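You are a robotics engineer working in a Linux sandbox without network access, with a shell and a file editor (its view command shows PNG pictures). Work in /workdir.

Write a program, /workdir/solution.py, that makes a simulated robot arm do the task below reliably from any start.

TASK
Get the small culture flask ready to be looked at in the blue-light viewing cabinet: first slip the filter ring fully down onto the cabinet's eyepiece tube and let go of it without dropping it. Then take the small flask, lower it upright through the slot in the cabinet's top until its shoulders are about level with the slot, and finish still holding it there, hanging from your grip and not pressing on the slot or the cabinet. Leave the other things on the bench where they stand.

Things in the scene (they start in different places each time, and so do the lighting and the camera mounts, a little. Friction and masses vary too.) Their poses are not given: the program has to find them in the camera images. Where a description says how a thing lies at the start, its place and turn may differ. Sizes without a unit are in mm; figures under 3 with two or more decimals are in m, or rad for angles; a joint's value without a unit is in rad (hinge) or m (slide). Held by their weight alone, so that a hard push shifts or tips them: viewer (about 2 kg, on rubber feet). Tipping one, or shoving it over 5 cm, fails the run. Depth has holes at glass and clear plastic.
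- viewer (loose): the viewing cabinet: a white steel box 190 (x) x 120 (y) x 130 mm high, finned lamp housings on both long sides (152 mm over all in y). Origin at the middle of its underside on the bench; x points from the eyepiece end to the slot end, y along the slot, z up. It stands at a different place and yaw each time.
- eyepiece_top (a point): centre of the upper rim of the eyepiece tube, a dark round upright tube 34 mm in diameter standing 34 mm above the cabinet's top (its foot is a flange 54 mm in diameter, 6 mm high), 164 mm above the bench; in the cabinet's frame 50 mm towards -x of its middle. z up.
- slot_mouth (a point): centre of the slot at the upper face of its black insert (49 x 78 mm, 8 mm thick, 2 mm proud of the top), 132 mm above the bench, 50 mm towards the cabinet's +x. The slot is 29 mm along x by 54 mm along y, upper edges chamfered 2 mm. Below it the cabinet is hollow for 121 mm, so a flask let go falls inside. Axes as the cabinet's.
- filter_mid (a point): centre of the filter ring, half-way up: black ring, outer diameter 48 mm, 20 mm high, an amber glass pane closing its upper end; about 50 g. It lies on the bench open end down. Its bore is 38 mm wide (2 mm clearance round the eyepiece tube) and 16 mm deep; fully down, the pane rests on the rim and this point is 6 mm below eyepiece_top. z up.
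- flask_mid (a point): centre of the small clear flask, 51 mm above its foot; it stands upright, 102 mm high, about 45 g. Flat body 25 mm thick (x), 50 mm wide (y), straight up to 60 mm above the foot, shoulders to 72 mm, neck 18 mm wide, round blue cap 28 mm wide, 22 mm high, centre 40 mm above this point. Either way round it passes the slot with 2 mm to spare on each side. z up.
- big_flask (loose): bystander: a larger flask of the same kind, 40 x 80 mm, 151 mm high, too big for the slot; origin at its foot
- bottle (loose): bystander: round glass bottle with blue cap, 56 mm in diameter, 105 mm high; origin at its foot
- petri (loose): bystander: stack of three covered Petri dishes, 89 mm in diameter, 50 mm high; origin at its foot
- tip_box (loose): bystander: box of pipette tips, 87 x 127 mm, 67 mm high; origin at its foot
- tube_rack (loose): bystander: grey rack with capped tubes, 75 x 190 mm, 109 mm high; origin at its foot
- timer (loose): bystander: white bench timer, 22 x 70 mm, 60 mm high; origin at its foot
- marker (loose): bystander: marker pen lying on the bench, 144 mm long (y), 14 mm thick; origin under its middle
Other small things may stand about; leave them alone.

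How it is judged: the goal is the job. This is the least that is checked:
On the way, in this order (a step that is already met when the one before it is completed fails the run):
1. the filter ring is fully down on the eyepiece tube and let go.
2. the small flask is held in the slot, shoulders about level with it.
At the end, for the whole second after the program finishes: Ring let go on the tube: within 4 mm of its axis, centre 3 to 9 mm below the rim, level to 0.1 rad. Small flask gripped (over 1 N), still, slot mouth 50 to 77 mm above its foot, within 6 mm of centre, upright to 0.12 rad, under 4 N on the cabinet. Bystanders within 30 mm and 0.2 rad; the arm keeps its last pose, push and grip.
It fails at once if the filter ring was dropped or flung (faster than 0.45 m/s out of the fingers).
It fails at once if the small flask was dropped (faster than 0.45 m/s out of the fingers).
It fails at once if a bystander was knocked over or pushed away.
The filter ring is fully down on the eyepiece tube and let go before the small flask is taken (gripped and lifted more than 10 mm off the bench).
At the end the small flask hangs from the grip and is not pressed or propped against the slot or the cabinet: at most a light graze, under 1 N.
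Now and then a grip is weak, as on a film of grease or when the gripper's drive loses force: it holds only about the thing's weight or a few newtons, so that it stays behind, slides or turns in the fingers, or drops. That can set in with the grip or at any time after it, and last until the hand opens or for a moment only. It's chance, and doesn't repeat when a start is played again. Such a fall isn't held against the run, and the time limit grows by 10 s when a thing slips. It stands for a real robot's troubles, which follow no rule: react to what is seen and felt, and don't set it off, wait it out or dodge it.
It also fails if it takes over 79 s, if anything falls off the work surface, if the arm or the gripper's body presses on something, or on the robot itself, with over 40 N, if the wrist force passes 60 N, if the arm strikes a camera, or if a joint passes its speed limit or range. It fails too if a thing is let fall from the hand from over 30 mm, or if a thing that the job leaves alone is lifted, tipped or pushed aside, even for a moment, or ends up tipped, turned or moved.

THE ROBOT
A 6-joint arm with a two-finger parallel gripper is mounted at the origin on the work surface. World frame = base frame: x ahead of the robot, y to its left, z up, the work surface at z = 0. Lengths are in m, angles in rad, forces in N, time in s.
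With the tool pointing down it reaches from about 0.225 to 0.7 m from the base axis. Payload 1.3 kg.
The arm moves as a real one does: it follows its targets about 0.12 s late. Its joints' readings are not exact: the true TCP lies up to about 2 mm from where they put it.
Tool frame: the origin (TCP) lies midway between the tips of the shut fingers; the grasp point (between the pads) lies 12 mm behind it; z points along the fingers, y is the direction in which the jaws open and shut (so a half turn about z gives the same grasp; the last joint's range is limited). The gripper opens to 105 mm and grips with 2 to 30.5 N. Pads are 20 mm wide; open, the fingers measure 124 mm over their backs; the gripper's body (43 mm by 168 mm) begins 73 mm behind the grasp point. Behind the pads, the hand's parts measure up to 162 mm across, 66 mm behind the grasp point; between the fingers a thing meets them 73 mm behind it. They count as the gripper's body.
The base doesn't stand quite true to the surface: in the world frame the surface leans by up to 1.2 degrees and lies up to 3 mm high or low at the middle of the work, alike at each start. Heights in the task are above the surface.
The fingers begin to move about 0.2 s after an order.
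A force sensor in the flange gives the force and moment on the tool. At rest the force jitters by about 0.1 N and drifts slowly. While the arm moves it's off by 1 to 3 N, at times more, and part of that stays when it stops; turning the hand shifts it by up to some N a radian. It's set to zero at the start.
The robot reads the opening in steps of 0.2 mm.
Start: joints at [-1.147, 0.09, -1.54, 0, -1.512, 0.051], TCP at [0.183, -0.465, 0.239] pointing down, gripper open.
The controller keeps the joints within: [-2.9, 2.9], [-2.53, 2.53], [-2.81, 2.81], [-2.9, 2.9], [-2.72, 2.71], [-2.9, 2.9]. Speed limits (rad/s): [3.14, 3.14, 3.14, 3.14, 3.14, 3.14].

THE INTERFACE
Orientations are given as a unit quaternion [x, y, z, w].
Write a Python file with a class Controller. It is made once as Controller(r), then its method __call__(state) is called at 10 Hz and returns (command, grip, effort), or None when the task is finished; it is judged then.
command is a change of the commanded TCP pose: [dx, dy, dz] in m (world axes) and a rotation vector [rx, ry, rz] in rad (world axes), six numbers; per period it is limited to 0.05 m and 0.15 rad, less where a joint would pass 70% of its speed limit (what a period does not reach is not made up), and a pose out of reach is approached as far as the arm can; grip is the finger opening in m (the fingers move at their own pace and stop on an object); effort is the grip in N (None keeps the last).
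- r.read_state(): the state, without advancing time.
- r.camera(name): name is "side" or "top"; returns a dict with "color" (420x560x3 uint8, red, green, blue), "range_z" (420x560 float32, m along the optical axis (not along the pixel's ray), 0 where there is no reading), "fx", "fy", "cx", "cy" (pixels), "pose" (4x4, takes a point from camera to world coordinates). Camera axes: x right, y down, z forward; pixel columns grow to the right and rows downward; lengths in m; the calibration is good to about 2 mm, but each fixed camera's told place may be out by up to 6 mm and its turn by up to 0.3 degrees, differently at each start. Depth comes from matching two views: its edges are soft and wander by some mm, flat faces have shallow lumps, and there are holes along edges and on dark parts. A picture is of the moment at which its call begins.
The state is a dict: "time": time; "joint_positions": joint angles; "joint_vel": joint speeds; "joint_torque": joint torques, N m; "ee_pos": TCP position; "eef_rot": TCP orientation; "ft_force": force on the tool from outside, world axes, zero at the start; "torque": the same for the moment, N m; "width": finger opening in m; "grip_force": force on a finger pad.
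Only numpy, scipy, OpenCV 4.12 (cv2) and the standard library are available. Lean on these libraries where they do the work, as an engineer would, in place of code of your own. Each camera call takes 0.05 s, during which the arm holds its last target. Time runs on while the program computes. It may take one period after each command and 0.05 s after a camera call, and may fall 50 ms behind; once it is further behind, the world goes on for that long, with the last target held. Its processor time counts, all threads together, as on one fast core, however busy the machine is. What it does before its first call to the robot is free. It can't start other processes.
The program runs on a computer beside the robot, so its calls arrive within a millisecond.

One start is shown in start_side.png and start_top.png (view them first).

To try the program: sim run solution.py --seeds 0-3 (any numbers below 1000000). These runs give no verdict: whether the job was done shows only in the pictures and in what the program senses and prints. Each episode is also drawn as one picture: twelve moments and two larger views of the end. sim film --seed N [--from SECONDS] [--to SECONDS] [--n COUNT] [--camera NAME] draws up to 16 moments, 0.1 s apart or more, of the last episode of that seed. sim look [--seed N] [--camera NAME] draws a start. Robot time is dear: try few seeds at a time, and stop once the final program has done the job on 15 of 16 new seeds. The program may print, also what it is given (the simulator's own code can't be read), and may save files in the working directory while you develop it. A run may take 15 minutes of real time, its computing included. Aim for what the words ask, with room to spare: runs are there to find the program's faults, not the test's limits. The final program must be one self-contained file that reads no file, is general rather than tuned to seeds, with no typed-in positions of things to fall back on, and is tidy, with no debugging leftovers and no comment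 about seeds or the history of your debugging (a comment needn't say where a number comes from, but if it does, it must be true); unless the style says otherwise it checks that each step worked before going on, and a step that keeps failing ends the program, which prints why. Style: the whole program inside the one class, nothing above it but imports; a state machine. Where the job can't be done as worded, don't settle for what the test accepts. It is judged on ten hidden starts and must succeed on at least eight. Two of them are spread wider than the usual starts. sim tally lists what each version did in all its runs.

View /workdir/start_side.png

View /workdir/start_top.png

```bash
cd /workdir; ls -la; sim --help; sim run --help; sim look --help; nproc; python3 -c "import matplotlib; print(matplotlib.__version__)"
```

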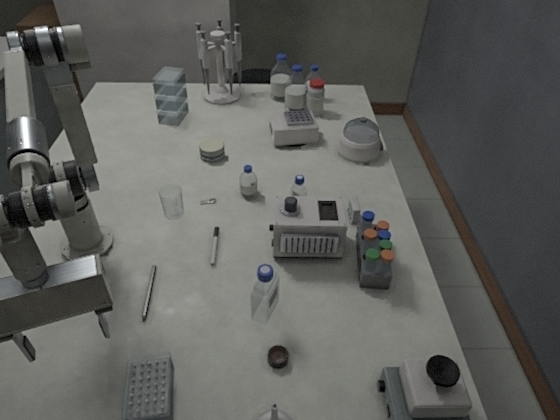

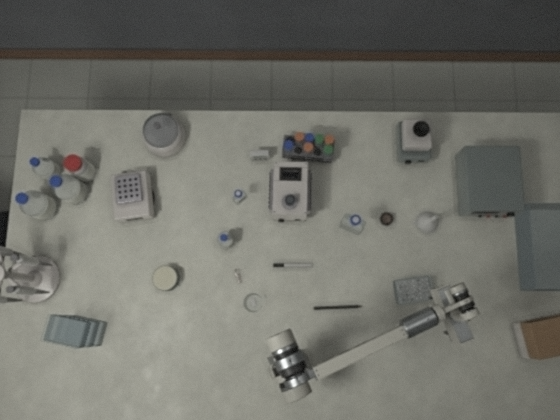

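```text
total 588
drwxr-xr-x  3 agent agent   4096 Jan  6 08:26 .
drwxr-xr-x 23 root  root    4096 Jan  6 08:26 ..
drwxr-xr-x  2 agent agent   4096 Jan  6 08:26 pics
-rw-r--r--  1 agent agent 299431 Jan  1  1970 start_side.png
-rw-r--r--  1 agent agent 286558 Jan  1  1970 start_top.png
usage: sim [-h] {run,look,film,tally} ...

positional arguments:
  {run,look,film,tally}

options:
  -h, --help            show this help message and exit
usage: sim run [-h] [--seeds SEEDS] [--film] program

positional arguments:
  program

options:
  -h, --help     show this help message and exit
  --seeds SEEDS
  --film
usage: sim look [-h] [--seed SEED] [--camera CAMERA]

options:
  -h, --help       show this help message and exit
  --seed SEED
  --camera CAMERA
4
Traceback (most recent call last):
  File "<string>", line 1, in <module>
    import matplotlib; print(matplotlib.__version__)
    ^^^^^^^^^^^^^^^^^
ModuleNotFoundError: No module named 'matplotlib'
```

```bash
cd /workdir; mkdir -p data; cat > cap.py <<'E'
import numpy as np, pickle, time, os
class Controller:
    def __init__(s,r):
        s.r=r
    def __call__(s,st):
        d={'st':st}
        for n in('side','top'):
            d[n]=[s.r.camera(n) for i in range(6)]
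        k=len(os.listdir('/workdir/data'))
        fn='/workdir/data/c_%d.pkl'%time.time_ns()
        pickle.dump(d,open(fn,'wb')); print(fn,st)
        for n in('side','top'):
            c=d[n][0];print(c['fx'],c['fy'],c['cx'],c['cy'],c['pose'])
        return None
E
time sim run cap.py --seeds 0-7; ls data pics; sim tally
```

```text
seed 0: ran (1.9 s)
  peaks (forces smoothed over 0.04 s; joint_speed as a share of its limit): {'wrist_N': 0.02, 'joint_speed': 0.0}
  printed:
    /workdir/data/c_1799224042467889791.pkl {'time': 0.0, 'joint_positions': array([-1.14650998e+00,  9.09478705e-02, -1.54186392e+00,  1.17510014e-04,
           -1.51149203e+00,  5.04821451e-02]), 'joint_vel': array([ 1.62504084e-03, -1.15230743e-03, -2.53587834e-03, -1.55046969e-03,
           -3.18306094e-03, -5.08048628e-05]), 'joint_torque': array([ 4.49392235e-02, -9.38747569e+00,  8.21406123e+00, -3.31908413e-01,
           -2.83187732e-02,  1.62384720e-03]), 'ee_pos': array([ 0.1823373 , -0.46485379,  0.23720753]), 'eef_rot': array([ 8.26181100e-01, -5.63403008e-01, -1.12651582e-03, -7.56306654e-04]), 'ft_force': array([0., 0., 0.]), 'torque': array([-5.50390926e-05, -7.74417616e-04,  4.68453270e-04]), 'grip_force': 0.0, 'width': 0.10509399999999999}
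    425.2769126384322 425.2769126384322 281.92960897957175 210.1519114294665 [[ 0.99954581 -0.00997692  0.02843643  0.51385368]
     [-0.0278131  -0.6686813   0.74302877 -0.85209027]
     [ 0.01160177 -0.7434822  -0.66865508  0.87858974]
     [ 0.          0.          0.          1.        ]]
    511.3437144854205 511.3437144854205 287.721615295195 212.63584913572004 [[-0.00732519 -0.9800481   0.19862544  0.19388654]
     [-0.9998441   0.00398701 -0.01720116  0.02167532]
     [ 0.01606604 -0.19872048 -0.97992451  1.84899344]
     [ 0.          0.          0.          1.        ]]
seed 1: ran (1.9 s)
  peaks (forces smoothed over 0.04 s; joint_speed as a share of its limit): {'wrist_N': 0.02, 'joint_speed': 0.0}
  printed:
    /workdir/data/c_1799224042096869319.pkl {'time': 0.0, 'joint_positions': array([-1.14650174e+00,  9.09554217e-02, -1.54187541e+00,  1.09308384e-04,
           -1.51148970e+00,  5.05039393e-02]), 'joint_vel': array([-0.00067132,  0.00046646, -0.00204611, -0.00030662,  0.00320698,
            0.00284667]), 'joint_torque': array([ 4.58146960e-02, -9.39276967e+00,  8.21605936e+00, -3.31308864e-01,
           -2.38575602e-02,  3.76851538e-03]), 'ee_pos': array([ 0.18233785, -0.46485068,  0.23719866]), 'eef_rot': array([ 8.26177412e-01, -5.63408396e-01, -1.13579318e-03, -7.57149768e-04]), 'ft_force': array([0., 0., 0.]), 'torque': array([0.00897594, 0.00598362, 0.00338223]), 'grip_force': 0.0, 'width': 0.10509399999999999}
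    425.2769126384322 425.2769126384322 281.92960897957175 210.1519114294665 [[ 0.99854198 -0.04663138  0.02719244  0.51335502]
     [-0.05159581 -0.67640704  0.73471858 -0.83753555]
     [-0.01586779 -0.73505036 -0.67782681  0.89277795]
     [ 0.          0.          0.          1.        ]]
    511.3437144854205 511.3437144854205 287.721615295195 212.63584913572004 [[-0.03414326 -0.97847796  0.20350707  0.17628487]
     [-0.99939673  0.03213192 -0.01318034  0.03257838]
     [ 0.0063576  -0.20383432 -0.97898476  1.8698031 ]
     [ 0.          0.          0.          1.        ]]
seed 2: ran (1.9 s)
  peaks (forces smoothed over 0.04 s; joint_speed as a share of its limit): {'wrist_N': 0.02, 'joint_speed': 0.0}
  printed:
    /workdir/data/c_1799224041848075003.pkl {'time': 0.0, 'joint_positions': array([-1.14649065e+00,  9.09557037e-02, -1.54187011e+00,  1.16741648e-04,
           -1.51149866e+00,  5.05105496e-02]), 'joint_vel': array([-0.00108542, -0.00160683,  0.00290127,  0.00102971,  0.00159794,
           -0.00249255]), 'joint_torque': array([ 4.49537266e-02, -9.39632834e+00,  8.21390346e+00, -3.31988895e-01,
           -2.79524477e-02, -2.89912158e-03]), 'ee_pos': array([ 0.18234456, -0.46484697,  0.23720075]), 'eef_rot': array([ 8.26178545e-01, -5.63406729e-01, -1.13555175e-03, -7.61334493e-04]), 'ft_force': array([0., 0., 0.]), 'torque': array([-0.00013779,  0.00130401,  0.00098334]), 'grip_force': 0.0, 'width': 0.10509399999999999}
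    425.2769126384322 425.2769126384322 281.92960897957175 210.1519114294665 [[ 0.99896974 -0.01746006  0.04188801  0.50952924]
     [-0.04221764 -0.69614501  0.71665878 -0.83326146]
     [ 0.01664722 -0.71768884 -0.69616492  0.91445257]
     [ 0.          0.          0.          1.        ]]
    511.3437144854205 511.3437144854205 287.721615295195 212.63584913572004 [[ 0.01424105 -0.97925547  0.20212848  0.1876905 ]
     [-0.99928887 -0.02099696 -0.031319    0.0496158 ]
     [ 0.03491339 -0.20153872 -0.97885811  1.87489633]
     [ 0.          0.          0.          1.        ]]
seed 3: ran (1.9 s)
  peaks (forces smoothed over 0.04 s; joint_speed as a share of its limit): {'wrist_N': 0.02, 'joint_speed': 0.0}
  printed:
    /workdir/data/c_1799224042752587480.pkl {'time': 0.0, 'joint_positions': array([-1.14649864e+00,  9.09542211e-02, -1.54187834e+00,  1.15805275e-04,
           -1.51147861e+00,  5.04995977e-02]), 'joint_vel': array([-0.00163229,  0.00154025,  0.00115299,  0.00169073, -0.00107019,
           -0.00171273]), 'joint_torque': array([ 4.15747590e-02, -9.40230726e+00,  8.21299394e+00, -3.27459600e-01,
           -2.60473558e-02, -5.69970949e-04]), 'ee_pos': array([ 0.18234188, -0.46485136,  0.23719765]), 'eef_rot': array([ 8.26179402e-01, -5.63405489e-01, -1.13010881e-03, -7.57479966e-04]), 'ft_force': array([0., 0., 0.]), 'torque': array([-0.00706626,  0.00110677,  0.00538679]), 'grip_force': 0.0, 'width': 0.10509399999999999}
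    425.2769126384322 425.2769126384322 281.92960897957175 210.1519114294665 [[ 0.9992286  -0.01517374  0.03622094  0.49339801]
     [-0.03693284 -0.67659751  0.73542625 -0.82822866]
     [ 0.01334783 -0.73619669 -0.67663599  0.87881516]
     [ 0.          0.          0.          1.        ]]
    511.3437144854205 511.3437144854205 287.721615295195 212.63584913572004 [[ 0.02303912 -0.98311197  0.18154906  0.20071531]
     [-0.99962968 -0.02528408 -0.01006058  0.03283449]
     [ 0.01448098 -0.18125004 -0.98333043  1.87613127]
     [ 0.          0.          0.          1.        ]]
seed 4: ran (1.9 s)
  peaks (forces smoothed over 0.04 s; joint_speed as a share of its limit): {'wrist_N': 0.02, 'joint_speed': 0.0}
  printed:
    /workdir/data/c_1799224050859676295.pkl {'time': 0.0, 'joint_positions': array([-1.14649980e+00,  9.09557686e-02, -1.54187244e+00,  1.22412098e-04,
           -1.51148798e+00,  5.04990361e-02]), 'joint_vel': array([-0.00039844,  0.00066743, -0.00015496, -0.00165068, -0.00194686,
            0.0007391 ]), 'joint_torque': array([ 4.42496608e-02, -9.39946074e+00,  8.21297586e+00, -3.30387911e-01,
           -3.15629296e-02, -2.20024329e-03]), 'ee_pos': array([ 0.18234272, -0.46485006,  0.23719942]), 'eef_rot': array([ 8.26179119e-01, -5.63405898e-01, -1.13053076e-03, -7.61601905e-04]), 'ft_force': array([0., 0., 0.]), 'torque': array([ 0.0012535 , -0.00234446,  0.01097093]), 'grip_force': 0.0, 'width': 0.10509399999999999}
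    425.2769126384322 425.2769126384322 281.92960897957175 210.1519114294665 [[ 0.99983842  0.01540728 -0.00925978  0.52892063]
     [ 0.01723711 -0.67561345  0.73705451 -0.86444514]
     [ 0.00509997 -0.73709503 -0.67576986  0.90781872]
     [ 0.          0.          0.          1.        ]]
    511.3437144854205 511.3437144854205 287.721615295195 212.63584913572004 [[ 0.06553779 -0.97675758  0.2040819   0.17732497]
     [-0.99765802 -0.06815269 -0.00580335  0.01953065]
     [ 0.01957719 -0.20322361 -0.97893662  1.87340319]
     [ 0.          0.          0.          1.        ]]
seed 5: ran (1.9 s)
  peaks (forces smoothed over 0.04 s; joint_speed as a share of its limit): {'wrist_N': 0.02, 'joint_speed': 0.0}
  printed:
    /workdir/data/c_1799224050549135415.pkl {'time': 0.0, 'joint_positions': array([-1.14649802e+00,  9.09470318e-02, -1.54187458e+00,  1.03240017e-04,
           -1.51148641e+00,  5.04886829e-02]), 'joint_vel': array([ 0.00086682,  0.0033857 , -0.00082936, -0.00313227,  0.00060926,
           -0.00010302]), 'joint_torque': array([ 4.46489940e-02, -9.40686001e+00,  8.20893218e+00, -3.28527149e-01,
           -3.26464823e-02,  1.88852993e-03]), 'ee_pos': array([ 0.18233846, -0.4648517 ,  0.23720345]), 'eef_rot': array([ 8.26182869e-01, -5.63400410e-01, -1.13203013e-03, -7.51313992e-04]), 'ft_force': array([0., 0., 0.]), 'torque': array([-0.01055832, -0.00371348, -0.00090077]), 'grip_force': 0.0, 'width': 0.10509399999999999}
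    425.2769126384322 425.2769126384322 281.92960897957175 210.1519114294665 [[ 0.99823888 -0.04853044  0.03411654  0.49635533]
     [-0.05781679 -0.66716866  0.74265955 -0.84076078]
     [-0.01328011 -0.74332414 -0.66879957  0.898197  ]
     [ 0.          0.          0.          1.        ]]
    511.3437144854205 511.3437144854205 287.721615295195 212.63584913572004 [[-0.0160911  -0.98043568  0.19618091  0.18627932]
     [-0.99955049  0.01080939 -0.02796374  0.04427925]
     [ 0.02529605 -0.19654269 -0.9801689   1.86072454]
     [ 0.          0.          0.          1.        ]]
seed 6: ran (1.9 s)
  peaks (forces smoothed over 0.04 s; joint_speed as a share of its limit): {'wrist_N': 0.02, 'joint_speed': 0.0}
  printed:
    /workdir/data/c_1799224051243277911.pkl {'time': 0.0, 'joint_positions': array([-1.14651072e+00,  9.09456784e-02, -1.54187488e+00,  1.12270409e-04,
           -1.51150140e+00,  5.05091275e-02]), 'joint_vel': array([-0.00183068,  0.00274411,  0.00103422, -0.00191288, -0.00147803,
            0.00098684]), 'joint_torque': array([ 4.29942800e-02, -9.39988684e+00,  8.21363634e+00, -3.26604585e-01,
           -2.40887378e-02,  1.81423685e-03]), 'ee_pos': array([ 0.18233308, -0.46484896,  0.23720368]), 'eef_rot': array([ 8.26173370e-01, -5.63414322e-01, -1.13563056e-03, -7.58785477e-04]), 'ft_force': array([0., 0., 0.]), 'torque': array([ 0.00130592, -0.0070658 ,  0.00487213]), 'grip_force': 0.0, 'width': 0.10509399999999999}
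    425.2769126384322 425.2769126384322 281.92960897957175 210.1519114294665 [[ 0.99956369  0.02494777  0.01581252  0.51394512]
     [ 0.00482384 -0.66604209  0.74589856 -0.8513189 ]
     [ 0.02914031 -0.74549684 -0.66587184  0.89184127]
     [ 0.          0.          0.          1.        ]]
    511.3437144854205 511.3437144854205 287.721615295195 212.63584913572004 [[ 0.0125268  -0.98192013  0.18888076  0.21343371]
     [-0.99971458 -0.01614177 -0.01761271  0.0183237 ]
     [ 0.02034315 -0.18860622 -0.98184207  1.86366765]
     [ 0.          0.          0.          1.        ]]
seed 7: ran (1.9 s)
  peaks (forces smoothed over 0.04 s; joint_speed as a share of its limit): {'wrist_N': 0.02, 'joint_speed': 0.0}
  printed:
    /workdir/data/c_1799224051590494063.pkl {'time': 0.0, 'joint_positions': array([-1.14650770e+00,  9.09560496e-02, -1.54187663e+00,  1.00075805e-04,
           -1.51148791e+00,  5.04913511e-02]), 'joint_vel': array([-1.35970191e-03,  6.52631044e-06,  9.65033922e-04,  1.30642282e-04,
            2.33932421e-03, -1.97030947e-03]), 'joint_torque': array([ 4.41448315e-02, -9.39533511e+00,  8.21036410e+00, -3.22754444e-01,
           -3.10458797e-02, -5.60545039e-03]), 'ee_pos': array([ 0.18233275, -0.46485298,  0.2371981 ]), 'eef_rot': array([ 8.26179437e-01, -5.63405427e-01, -1.13821483e-03, -7.53244378e-04]), 'ft_force': array([0., 0., 0.]), 'torque': array([ 0.00832651, -0.00290227, -0.0076879 ]), 'grip_force': 0.0, 'width': 0.10509399999999999}
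    425.2769126384322 425.2769126384322 281.92960897957175 210.1519114294665 [[ 0.99868506 -0.04508502  0.02440285  0.49531948]
     [-0.0484506  -0.67449449  0.73668835 -0.85602718]
     [-0.01675402 -0.73690198 -0.67579196  0.89900565]
     [ 0.          0.          0.          1.        ]]
    511.3437144854205 511.3437144854205 287.721615295195 212.63584913572004 [[ 0.08484662 -0.97443602  0.20802765  0.17315387]
     [-0.99613605 -0.08770592 -0.00454281  0.02290002]
     [ 0.02267193 -0.2068384  -0.9781124   1.85395569]
     [ 0.          0.          0.          1.        ]]
8 run
data:
c_1799224041848075003.pkl
c_1799224042096869319.pkl
c_1799224042467889791.pkl
c_1799224042752587480.pkl
c_1799224050549135415.pkl
c_1799224050859676295.pkl
c_1799224051243277911.pkl
c_1799224051590494063.pkl

pics:
version 1, cap.py: 8 runs, on seeds 0-7; peak wrist force 0 N, highest fall 0 mm, largest shift of a thing to be left alone 0 mm
The program as it stands hasn't run.

real	0m19.760s
user	0m0.033s
sys	0m0.004s
```

```bash
cd /workdir; cd data; mv c_1799224042467889791.pkl s0.pkl; mv c_1799224042096869319.pkl s1.pkl; mv c_1799224041848075003.pkl s2.pkl; mv c_1799224042752587480.pkl s3.pkl; mv c_1799224050859676295.pkl s4.pkl; mv c_1799224050549135415.pkl s5.pkl; mv c_1799224051243277911.pkl s6.pkl; mv c_1799224051590494063.pkl s7.pkl; cd ..
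cat > v.py <<'E'
import pickle,numpy as np,cv2
def load(i): return pickle.load(open(f'data/s{i}.pkl','rb'))
def avg(fr):
    c=np.mean([f['color'] for f in fr],0); z=np.array([f['range_z'] for f in fr]); n=(z>0).sum(0)
    return c,z.sum(0)/np.maximum(n,1)
def cloud(f,z):
    v,u=np.mgrid[:420,:560]
    p=np.stack([(u-f['cx'])/f['fx']*z,(v-f['cy'])/f['fy']*z,z],-1)
    return p@f['pose'][:3,:3].T+f['pose'][:3,3]
if __name__=='__main__':
  for n,(x0,x1,y0,y1) in(('top',(150,450,100,320)),('side',(130,430,130,400))):
    ims=[]
    for i in range(8):
        c,z=avg(load(i)[n]); ims.append(cv2.resize(c[y0:y1,x0:x1,::-1]*1.4,None,fx=1.6,fy=1.6,interpolation=cv2.INTER_CUBIC))
    cv2.imwrite(f'o_{n}.png',np.vstack([np.hstack(ims[:4]),np.hstack(ims[4:])]))
  d=load(0); rows=[]
  for n,(x0,x1,y0,y1) in(('top',(210,410,120,270)),('side',(190,430,150,390))):
    c,z=avg(d[n]); P=cloud(d[n][0],z)
    h=cv2.applyColorMap(np.clip((P[...,2]+.02)/.2*255,0,255).astype('u1'),cv2.COLORMAP_TURBO); h[z==0]=0
    s=900/(x1-x0)
    rows.append(np.hstack([cv2.resize(a[y0:y1,x0:x1].astype('f4'),None,fx=s,fy=s,interpolation=cv2.INTER_NEAREST) for a in (c[...,::-1]*1.4,h)]))
    a,b=d[n][0],d[n][1]; m=(a['range_z']>0)&(b['range_z']>0)
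    print(np.std(a['color'].astype(float)-b['color'])/1.41,np.median(abs(a['range_z']-b['range_z'])[m]))
  cv2.imwrite('o_d.png',np.vstack(rows))
E
python3 v.py
```

View /workdir/o_top.png

View /workdir/o_side.png

View /workdir/o_d.png

```text
1.9316132138036686 0.0062508583
1.8482720386156613 0.003867358
[ WARN:0@0.236] global loadsave.cpp:1063 imwrite_ Unsupported depth image for selected encoder is fallbacked to CV_8U.
```

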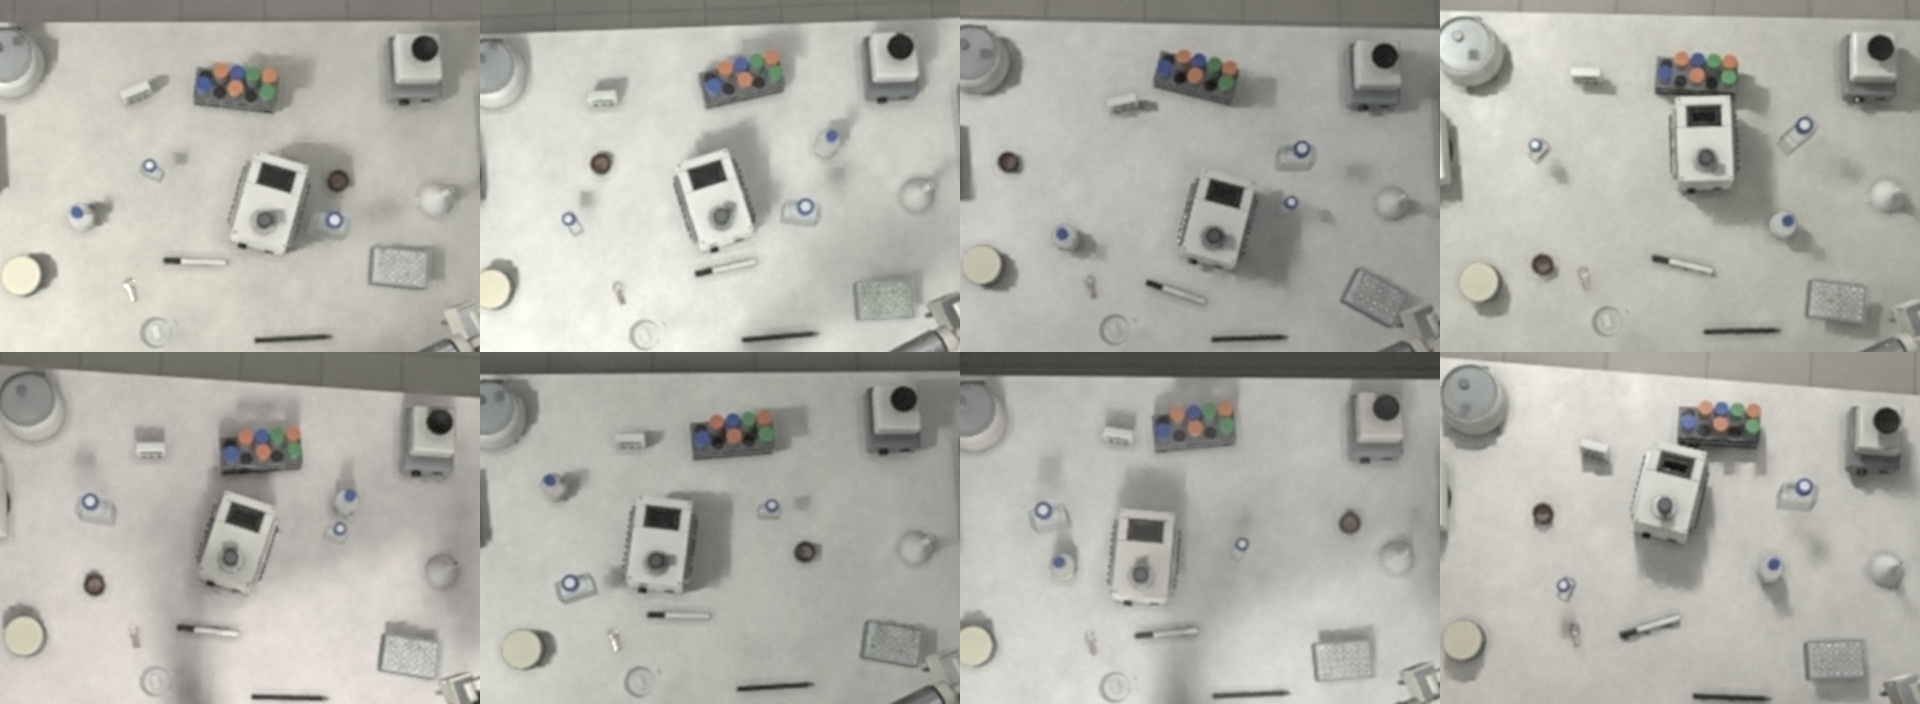

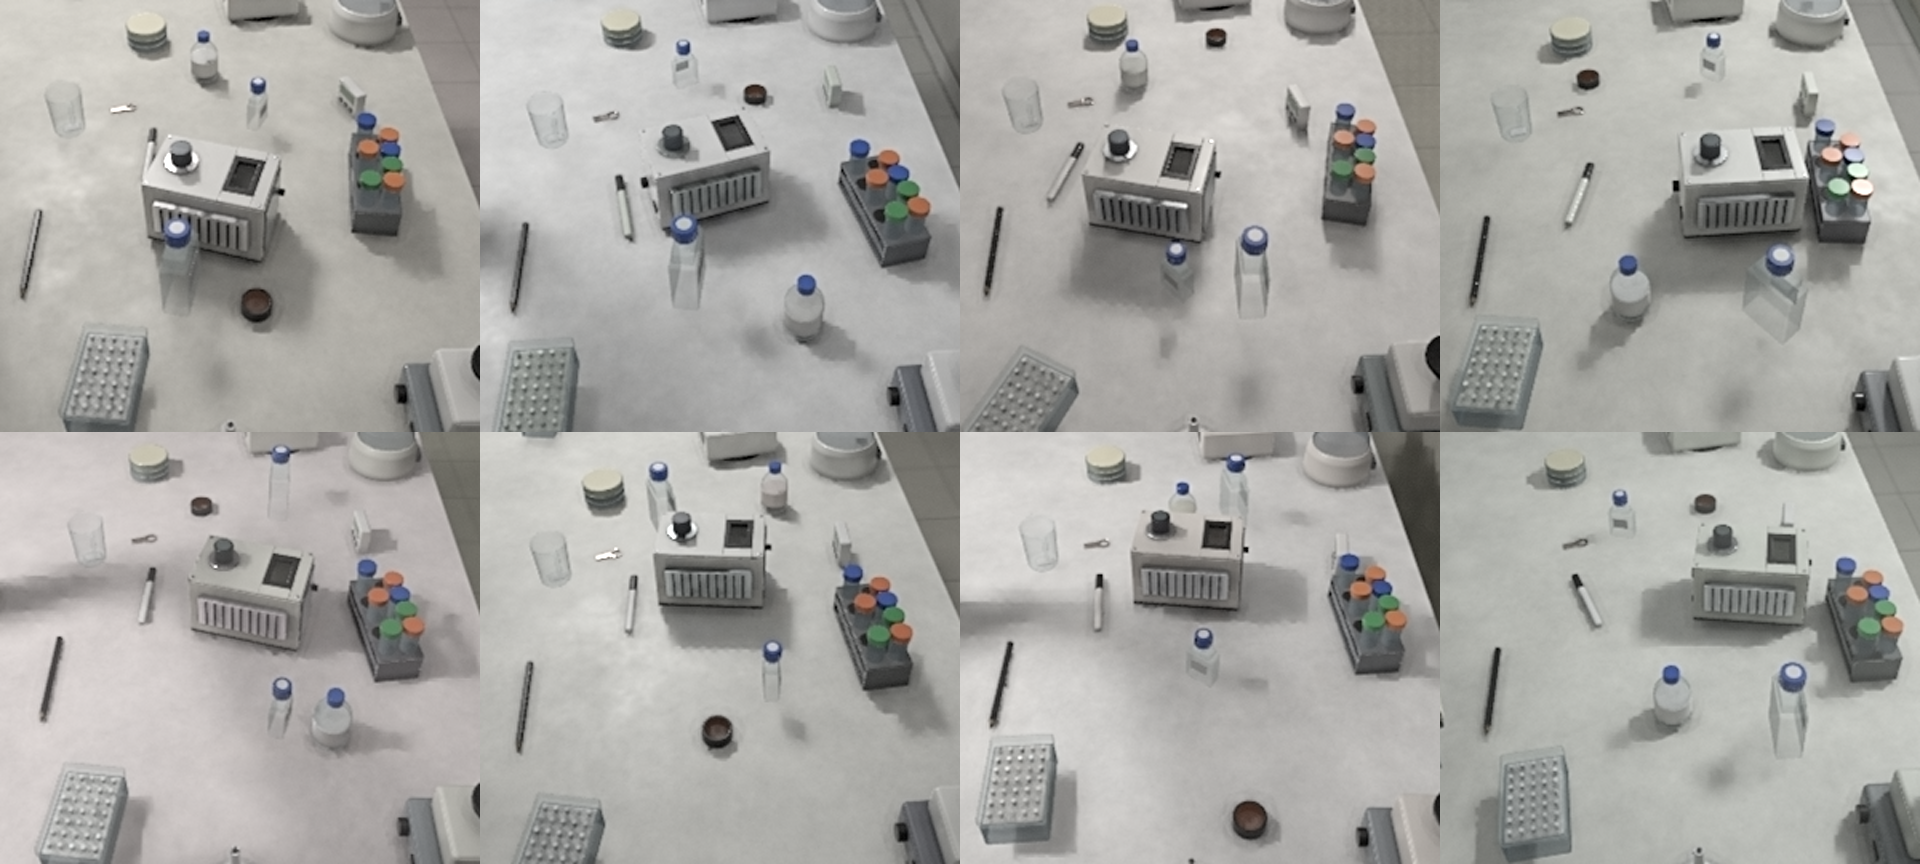

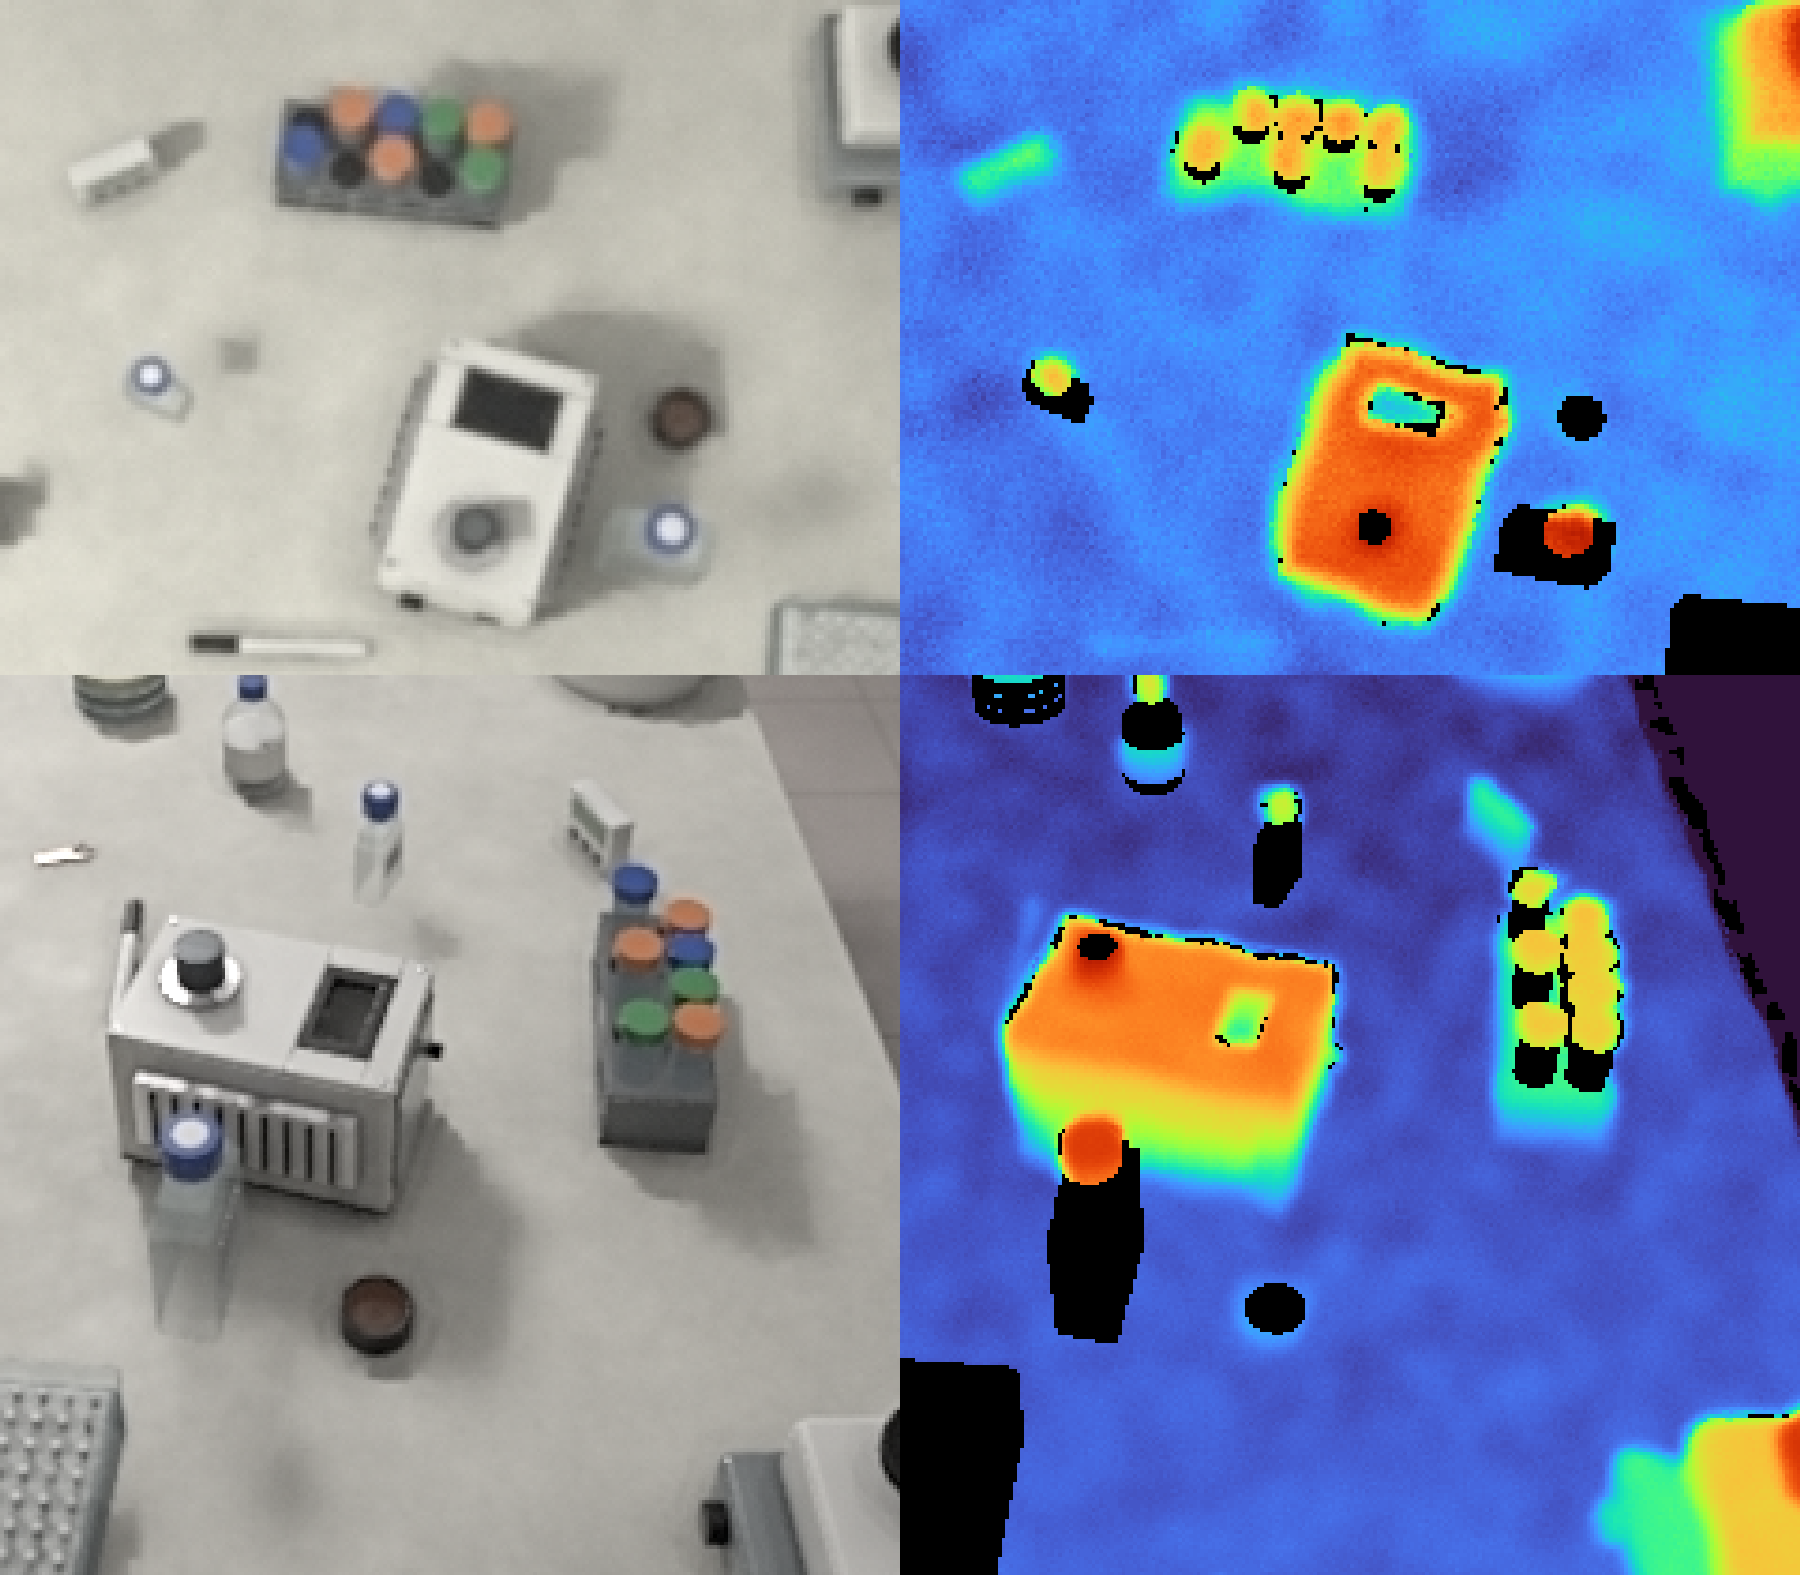

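```bash
cd /workdir; cat > v2.py <<'E'
from v import *
for n in('top','side'):
  for i in range(8):
    d=load(i); c,z=avg(d[n]); P=cloud(d[n][0],z)
    m=(z>0)&(P[...,0]>.15)&(P[...,0]<.72)&(abs(P[...,1])<.45)&(abs(P[...,2])<.03)
    Q=P[m];A=np.c_[Q[:,0]-.45,Q[:,1],np.ones(len(Q))];w=np.ones(len(Q),bool)
    for t in(.015,.01,.007,.007): k=np.linalg.lstsq(A[w],Q[w,2],rcond=None)[0];w=abs(A@k-Q[:,2])<t
    print(n,i,np.degrees(k[:2]).round(2),(k[2]*1e3).round(1),(np.std((A@k-Q[:,2])[w])*1e3).round(1))
rows=[]
for i,n,cs in((0,'top',[(315,232),(361,212),(244,206)]),(0,'side',[(290,238),(333,322),(333,210)]),(2,'side',[(278,232),(332,152),(310,282)]),(6,'side',[(286,182),(347,345),(315,255)])):
    d=load(i);c,z=avg(d[n]);h=np.mean([f['range_z']==0 for f in d[n]],0);r=[]
    for u,v in cs:
        a=c[v-26:v+26,u-26:u+26,::-1]*1.4;b=a.copy();b[...,2]=np.clip(b[...,2]+h[v-26:v+26,u-26:u+26]*150,0,255)
        r+=[a,b]
    rows.append(np.hstack(r))
cv2.imwrite('o.png',cv2.resize(np.clip(np.vstack(rows),0,255).astype('u1'),None,fx=6,fy=6,interpolation=0))
E
python3 v2.py
```

View /workdir/o.png

```text
top 0 [ 0.45 -0.86] 11.6 3.2
top 1 [ 0.16 -0.59] -1.8 3.3
top 2 [ 0.33 -0.89] 8.9 3.4
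top 3 [ 0.28 -1.09] 9.9 3.4
top 4 [ 0.16 -0.93] -10.7 3.4
top 5 [ 0.   -0.76] -5.5 3.3
top 6 [ 0.48 -1.19] 11.0 3.3
top 7 [ 0.39 -0.85] 1.8 3.3
side 0 [-0.04 -0.81] -2.7 2.0
side 1 [ 0.1  -1.05] -2.6 2.1
side 2 [ 0.61 -0.82] -2.1 2.0
side 3 [ 0.34 -1.22] -7.3 2.0
side 4 [ 0.13 -0.81] -5.4 2.0
side 5 [ 0.28 -0.72] 6.6 1.9
side 6 [ 0.37 -1.  ] 0.5 1.9
side 7 [ 0.27 -0.95] 3.4 2.1
```

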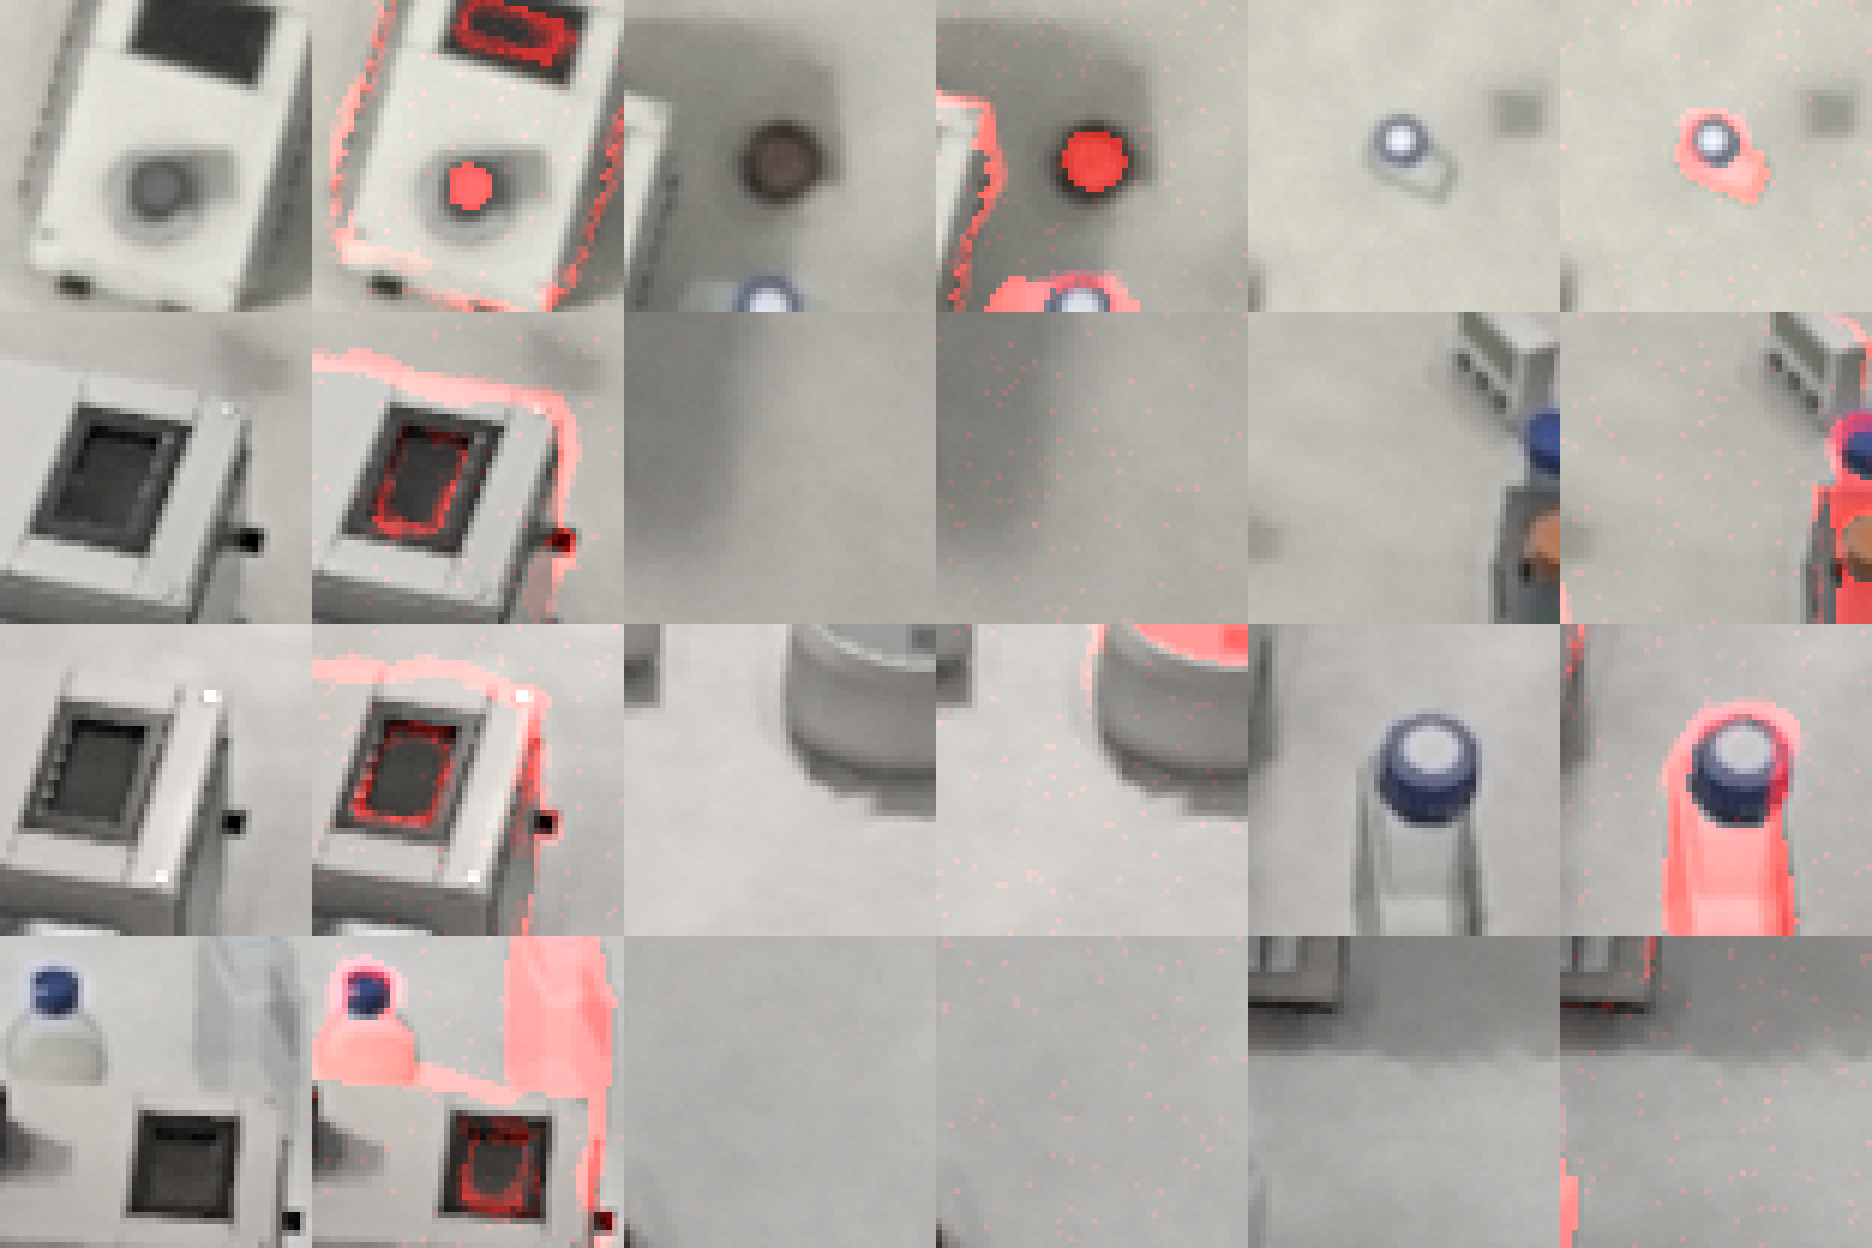

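```bash
cd /workdir; cat > p1.py <<'E'
from v import *
import time
from scipy.optimize import least_squares
from scipy import ndimage as ni
np.set_printoptions(precision=2,suppress=True,linewidth=150)
def mk(fr):
    c,z=avg(fr); f=fr[0]; P=cloud(f,z)
    m=(z>0)&(P[...,0]>.15)&(P[...,0]<.72)&(abs(P[...,1])<.45)&(abs(P[...,2])<.03)
    Q=P[m][::5];A=np.c_[Q[:,:2],np.ones(len(Q))];w=np.ones(len(Q),bool)
    for t in(.015,.01,.007,.007): k=np.linalg.lstsq(A[w],Q[w,2],rcond=None)[0];w=abs(A@k-Q[:,2])<t
    h=P[...,2]-P[...,:2]@k[:2]-k[2]; h[z==0]=np.nan
    return dict(f,c=c,z=z,P=P,h=h,k=k,glass=z==0,g=c.mean(2))
def proj(V,p):
    p=np.array(p,float).copy(); p[...,2]+=p[...,:2]@V['k'][:2]+V['k'][2]
    q=(p-V['pose'][:3,3])@V['pose'][:3,:3]; return q[...,:2]/q[...,2:]*V['fx']+[V['cx'],V['cy']]
def back(V,uv,h):
    d=V['pose'][:3,:3]@[(uv[0]-V['cx'])/V['fx'],(uv[1]-V['cy'])/V['fy'],1];o=V['pose'][:3,3];n=np.r_[-V['k'][:2],1]
    return (o+d*(h+V['k'][2]-n@o)/(n@d))[:2]
def sd(uv,px):
    H=cv2.convexHull(uv.astype('f4'),returnPoints=False)[:,0];a=uv[H];e=np.roll(a,-1,0)-a
    n=np.c_[e[:,1],-e[:,0]];n/=np.linalg.norm(n,axis=1)[:,None]
    return (px@n.T-(a*n).sum(1)).max(1)
def circ(r,z): a=np.arange(32)*np.pi/16; return np.c_[r*np.cos(a),r*np.sin(a),0*a+z]
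def rect(a,b,z): return np.array([[i*a/2,j*b/2,z] for i in(-1,1) for j in(-1,1)])
def place(M,x):
    c,s=np.cos(x[2]),np.sin(x[2]);return M@np.array([[c,s,0],[-s,c,0],[0,0,1]])+[x[0],x[1],0]
def fit(V,img,M,x,yaw=False,band=2.5,soft=.45,binary=False,keep=None):
    x=np.r_[x[:3],0.]
    for it in range(2):
        uv=proj(V,place(M,x));lo=uv.min(0).astype(int)-5;hi=uv.max(0).astype(int)+6
        px=np.mgrid[lo[0]:hi[0],lo[1]:hi[1]].reshape(2,-1).T;px=px[abs(sd(uv,px))<band]
        if keep: px=px[keep(px)]
        y=img[px[:,1],px[:,0]].astype(float)
        def res(p):
            m=1/(1+np.exp((sd(proj(V,place(M,p)),px)-p[3])/soft))
            if binary: return m-y
            A=np.c_[m,1-m];k=np.linalg.lstsq(A,y,rcond=None)[0];return (A@k-y)/abs(k[0]-k[1])
        r=least_squares(lambda p:np.r_[res(p),0 if yaw else p[2]],x,x_scale=[.001,.001,.03,.3],loss='soft_l1',f_scale=.2,diff_step=None);x=r.x
    return x,np.sqrt(np.mean(r.fun**2))
def blobs(m):
    n,l,st,ce=cv2.connectedComponentsWithStats(m.astype('u1'));return [(l==i,st[i,4],ce[i]) for i in range(1,n) if st[i,4]>12]
if __name__=='__main__':
 for i in range(8):
    d=load(i);T=mk(d['top']);S=mk(d['side']);print('seed',i)
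    for m,a,ce in blobs(ni.binary_opening(T['glass'],np.ones((2,2)))):
        p=back(T,ce,.05)
        if not(.2<p[0]<.75 and abs(p[1])<.45) or a>200:continue
        hs=np.nanmedian(T['h'][ni.binary_dilation(m,iterations=2)&~m]);col=T['c'][m].mean(0)
        print('  hole',p,a,round(hs*1e3),col)
        if hs>.12 and 35<a<70: tube=back(T,ce,.164)
        if hs<.03 and col[0]>1.15*col[2] and a>60: ring=back(T,ce,.02)
    an=np.arange(0,6.28,.04);G=np.array([[x,y,.132] for x in np.linspace(.08,.12,5) for y in np.linspace(-.035,.035,7)])
    sc=[]
    for a in an:
        uv=proj(T,place(G,[*tube,a])).round().astype(int);u2=proj(T,place(rect(.02,.08,.13)+[.06,0,0],[*tube,a])).round().astype(int)
        sc.append(T['g'][uv[:,1],uv[:,0]].mean()+1000*np.nanmean(abs(T['h'][u2[:,1],u2[:,0]]-.13)))
    a=an[np.argmin(sc)];slot=tube+.1*np.array([np.cos(a),np.sin(a)])
    off=np.zeros(2)
    for V in(T,S):
        if V is S:
            ce=min((b[2] for b in blobs(ni.binary_opening(S['glass'],np.ones((2,2))))),key=lambda c:np.linalg.norm(c-proj(S,[*tube,.164])));off=back(S,ce,.164)-tube
        s,e=fit(V,V['g'],rect(.049,.078,.132),[*(slot+off),a],True)
        t,e2=fit(V,V['glass'],circ(.0135,.164),[*(tube+off),0],binary=True)
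        t2,e3=fit(V,V['g'],np.r_[circ(.017,.164),circ(.017,.137)],t*[1,1,0,0],band=1.8)
        r,e4=fit(V,V['glass'],circ(.02,.02),[*(ring+off),0],binary=True,band=4)
        r2,e5=fit(V,V['g'],np.r_[circ(.024,.02),circ(.024,0)],r*[1,1,0,0])
        f=lambda t:np.array([np.linalg.norm(s[:2]-t[:2])*1e3,np.degrees(np.arctan2(*(s-t)[1::-1]))])
        print('  slot',s[:2]*1e3,'yaw %.2f'%((np.degrees(s[2])+180)%360-180),'hole',f(t),'col',f(t2),'dt',(t-t2)[:2]*1e3,'ring',(r2-s)[:2]*1e3,(r-r2)[:2]*1e3,'grow',np.array([s[3],t[3],t2[3],r[3],r2[3]]))
E
python3 p1.py
```

```text
seed 0
  hole [ 0.75 -0.04] 17 55 [88.45 79.72 74.14]
  hole [ 0.74 -0.11] 15 49 [76.74 85.66 78.18]
  hole [0.57 0.14] 87 7 [129.43 130.34 126.05]
  hole [ 0.56 -0.27] 84 4 [58.72 50.98 45.8 ]
  hole [0.48 0.3 ] 144 7 [143.05 143.72 141.09]
  hole [ 0.47 -0.1 ] 45 141 [74.26 75.53 73.69]
  hole [0.34 0.39] 78 5 [93.8  93.87 85.53]
  slot [ 545.94 -126.14] yaw -16.76 hole [ 98.8  -17.22] col [ 97.36 -15.16] dt [-0.39  3.8 ] ring [  15.93 -149.  ] [-0.22 -0.36] grow [-0.23 -0.34  0.57 -0.33  0.06]
  slot [ 543.4  -127.44] yaw -16.58 hole [101.91 -16.97] col [101.44 -17.07] dt [-0.5  -0.04] ring [  15.55 -151.24] [-1.25 -0.81] grow [ 0.12 -0.3  -8.04 -0.38 -0.3 ]
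seed 1
  hole [ 0.63 -0.28] 139 16 [128.13 129.63 127.94]
  hole [0.6  0.24] 82 11 [74.19 65.18 59.02]
  hole [ 0.47 -0.03] 41 145 [80.4  83.77 81.96]
  hole [0.45 0.29] 60 6 [142.58 144.4  141.22]
  hole [0.31 0.44] 84 6 [105.32 106.25  97.5 ]
  slot [550.59  -4.44] yaw 15.44 hole [98.33 14.97] col [99.74 16.43] dt [0.67 2.81] ring [ 62.56 243.21] [-1.61  2.18] grow [-0.17 -0.42  0.07 -0.24  0.05]
  slot [557.21 -20.82] yaw 15.43 hole [100.23  14.57] col [99.73 17.93] dt [-2.12  5.49] ring [ 61.36 244.16] [-2.49 -0.96] grow [-0.03 -0.33  8.17 -0.33 -0.43]
seed 2
  hole [0.6  0.39] 83 11 [58.76 50.96 46.93]
  hole [ 0.5  -0.24] 50 7 [79.77 81.06 80.4 ]
  hole [0.43 0.25] 152 11 [110.7  112.04 111.56]
  hole [ 0.44 -0.08] 42 146 [52.41 54.48 54.27]
  hole [0.35 0.39] 80 11 [71.4  71.65 66.37]
  slot [ 519.4  -100.44] yaw -13.92 hole [ 99.75 -14.67] col [100.96 -13.28] dt [1.76 2.06] ring [ 87.   488.48] [1.1  3.82] grow [-0.21 -0.41  8.26 -0.26  0.04]
  slot [517.53 -98.85] yaw -13.73 hole [102.24 -14.92] col [100.15 -13.17] dt [-1.28  3.5 ] ring [ 86.26 491.94] [-0.98  1.18] grow [ 0.3  -0.35 -8.08 -0.25 -0.3 ]
seed 3
  hole [0.59 0.29] 103 5 [122.16 123.02 118.35]
  hole [ 0.59 -0.09] 41 143 [64.4  66.85 65.31]
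  hole [ 0.44 -0.26] 140 18 [121.4  123.05 121.2 ]
  hole [0.34 0.27] 88 6 [67.01 59.59 53.68]
  hole [0.29 0.37] 71 6 [81.69 82.15 74.58]
  slot [667.77 -75.06] yaw 2.86 hole [99.31  2.61] col [101.96   3.67] dt [2.55 2.01] ring [-324.47  351.45] [1.99 1.95] grow [-0.21 -0.38  7.55 -0.29 -0.04]
  slot [672.01 -68.93] yaw 2.70 hole [100.27   1.41] col [100.42   3.72] dt [-0.03  4.04] ring [-324.67  354.88] [-0.43  0.06] grow [ 0.1  -0.23 -7.72 -0.16 -0.45]
seed 4
  hole [ 0.75 -0.14] 14 69 [74.94 83.25 76.37]
  hole [ 0.74 -0.07] 16 63 [89.85 78.94 74.56]
  hole [ 0.73 -0.  ] 15 56 [73.99 78.2  86.78]
  hole [ 0.65 -0.27] 134 13 [117.33 118.51 117.85]
  hole [ 0.57 -0.25] 101 6 [118.28 117.75 116.06]
  hole [ 0.5  -0.02] 42 149 [69.2  71.89 70.13]
  hole [0.42 0.29] 83 9 [76.89 67.48 62.71]
  hole [0.29 0.39] 72 12 [106.27 105.64  97.82]
  slot [581.13 -40.84] yaw -14.60 hole [ 99.8 -15.4] col [ 97.65 -16.7 ] dt [-2.69 -1.56] ring [-153.79  332.95] [-2.69 -0.03] grow [-0.07 -0.29  7.68 -0.29  0.26]
  slot [582.06 -35.69] yaw -14.19 hole [102.48 -15.46] col [ 99.21 -12.41] dt [-1.88  5.99] ring [-159.14  332.21] [-2.16 -1.53] grow [ 0.12 -0.08  8.31 -0.22 -0.36]
seed 5
  hole [ 0.75 -0.01] 13 65 [60.71 64.28 69.32]
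  hole [0.66 0.33] 136 22 [112.08 111.23 109.42]
  hole [ 0.59 -0.16] 103 2 [103.34 105.4  102.98]
  hole [ 0.5  -0.24] 83 9 [57.68 53.41 49.52]
  hole [0.49 0.1 ] 42 150 [58.48 59.9  58.79]
  hole [0.29 0.35] 62 11 [74.09 75.05 68.27]
  slot [568.06  78.23] yaw -7.63 hole [100.29  -8.22] col [101.21  -6.42] dt [1.32 3.03] ring [ -58.61 -327.12] [-0.42  2.93] grow [-0.16 -0.35  8.6  -0.3  -0.1 ]
  slot [394.35 275.55] yaw -138.23 hole [148.4  104.89] col [564.82  58.61] dt [332.38 338.71] ring [  75.02 -480.4 ] [ 3.62 -2.21] grow [-149.07    8.44  -16.31   -9.73   10.32]
seed 6
  hole [ 0.59 -0.39] 80 12 [72.03 65.85 61.92]
  hole [0.55 0.06] 18 105 [51.44 50.82 49.54]
  hole [ 0.51 -0.14] 50 6 [111.65 112.96 110.71]
  hole [0.48 0.25] 137 18 [122.48 123.59 120.44]
  hole [0.47 0.08] 41 142 [72.44 74.08 73.33]
  hole [0.29 0.4 ] 83 6 [ 99.52 100.17  93.13]
  slot [548.56  63.41] yaw -3.88 hole [98.64 -5.37] col [97.05 -4.44] dt [-1.45  1.7 ] ring [  47.35 -465.66] [-1.17  1.45] grow [-0.12 -0.49 -0.04 -0.41 -0.01]
  slot [555.14  69.69] yaw -4.21 hole [101.68  -5.29] col [99.05 -2.06] dt [-2.27  5.83] ring [  44.62 -467.64] [-1.65 -0.33] grow [-0.05 -0.35  7.86 -0.44 -0.37]
seed 7
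  hole [0.62 0.01] 40 143 [73.82 75.9  75.55]
  hole [0.58 0.29] 81 12 [66.3  58.63 53.95]
  hole [ 0.5  -0.24] 146 9 [119.74 120.61 120.86]
  hole [0.41 0.21] 86 12 [112.71 113.38 112.14]
  hole [0.27 0.39] 75 8 [80.33 80.3  74.32]
  slot [693.28  -4.32] yaw -9.23 hole [99.53 -9.87] col [102.75  -8.52] dt [3.56 1.84] ring [-109.26  293.4 ] [3.06 1.38] grow [-0.08 -0.37 -7.38 -0.34 -0.03]
  slot [688.67  -5.1 ] yaw -9.19 hole [100.63  -9.67] col [102.48  -6.49] dt [2.62 5.33] ring [-107.73  293.68] [-0.72 -0.5 ] grow [-0.06 -0.31  8.57 -0.35 -0.42]
```

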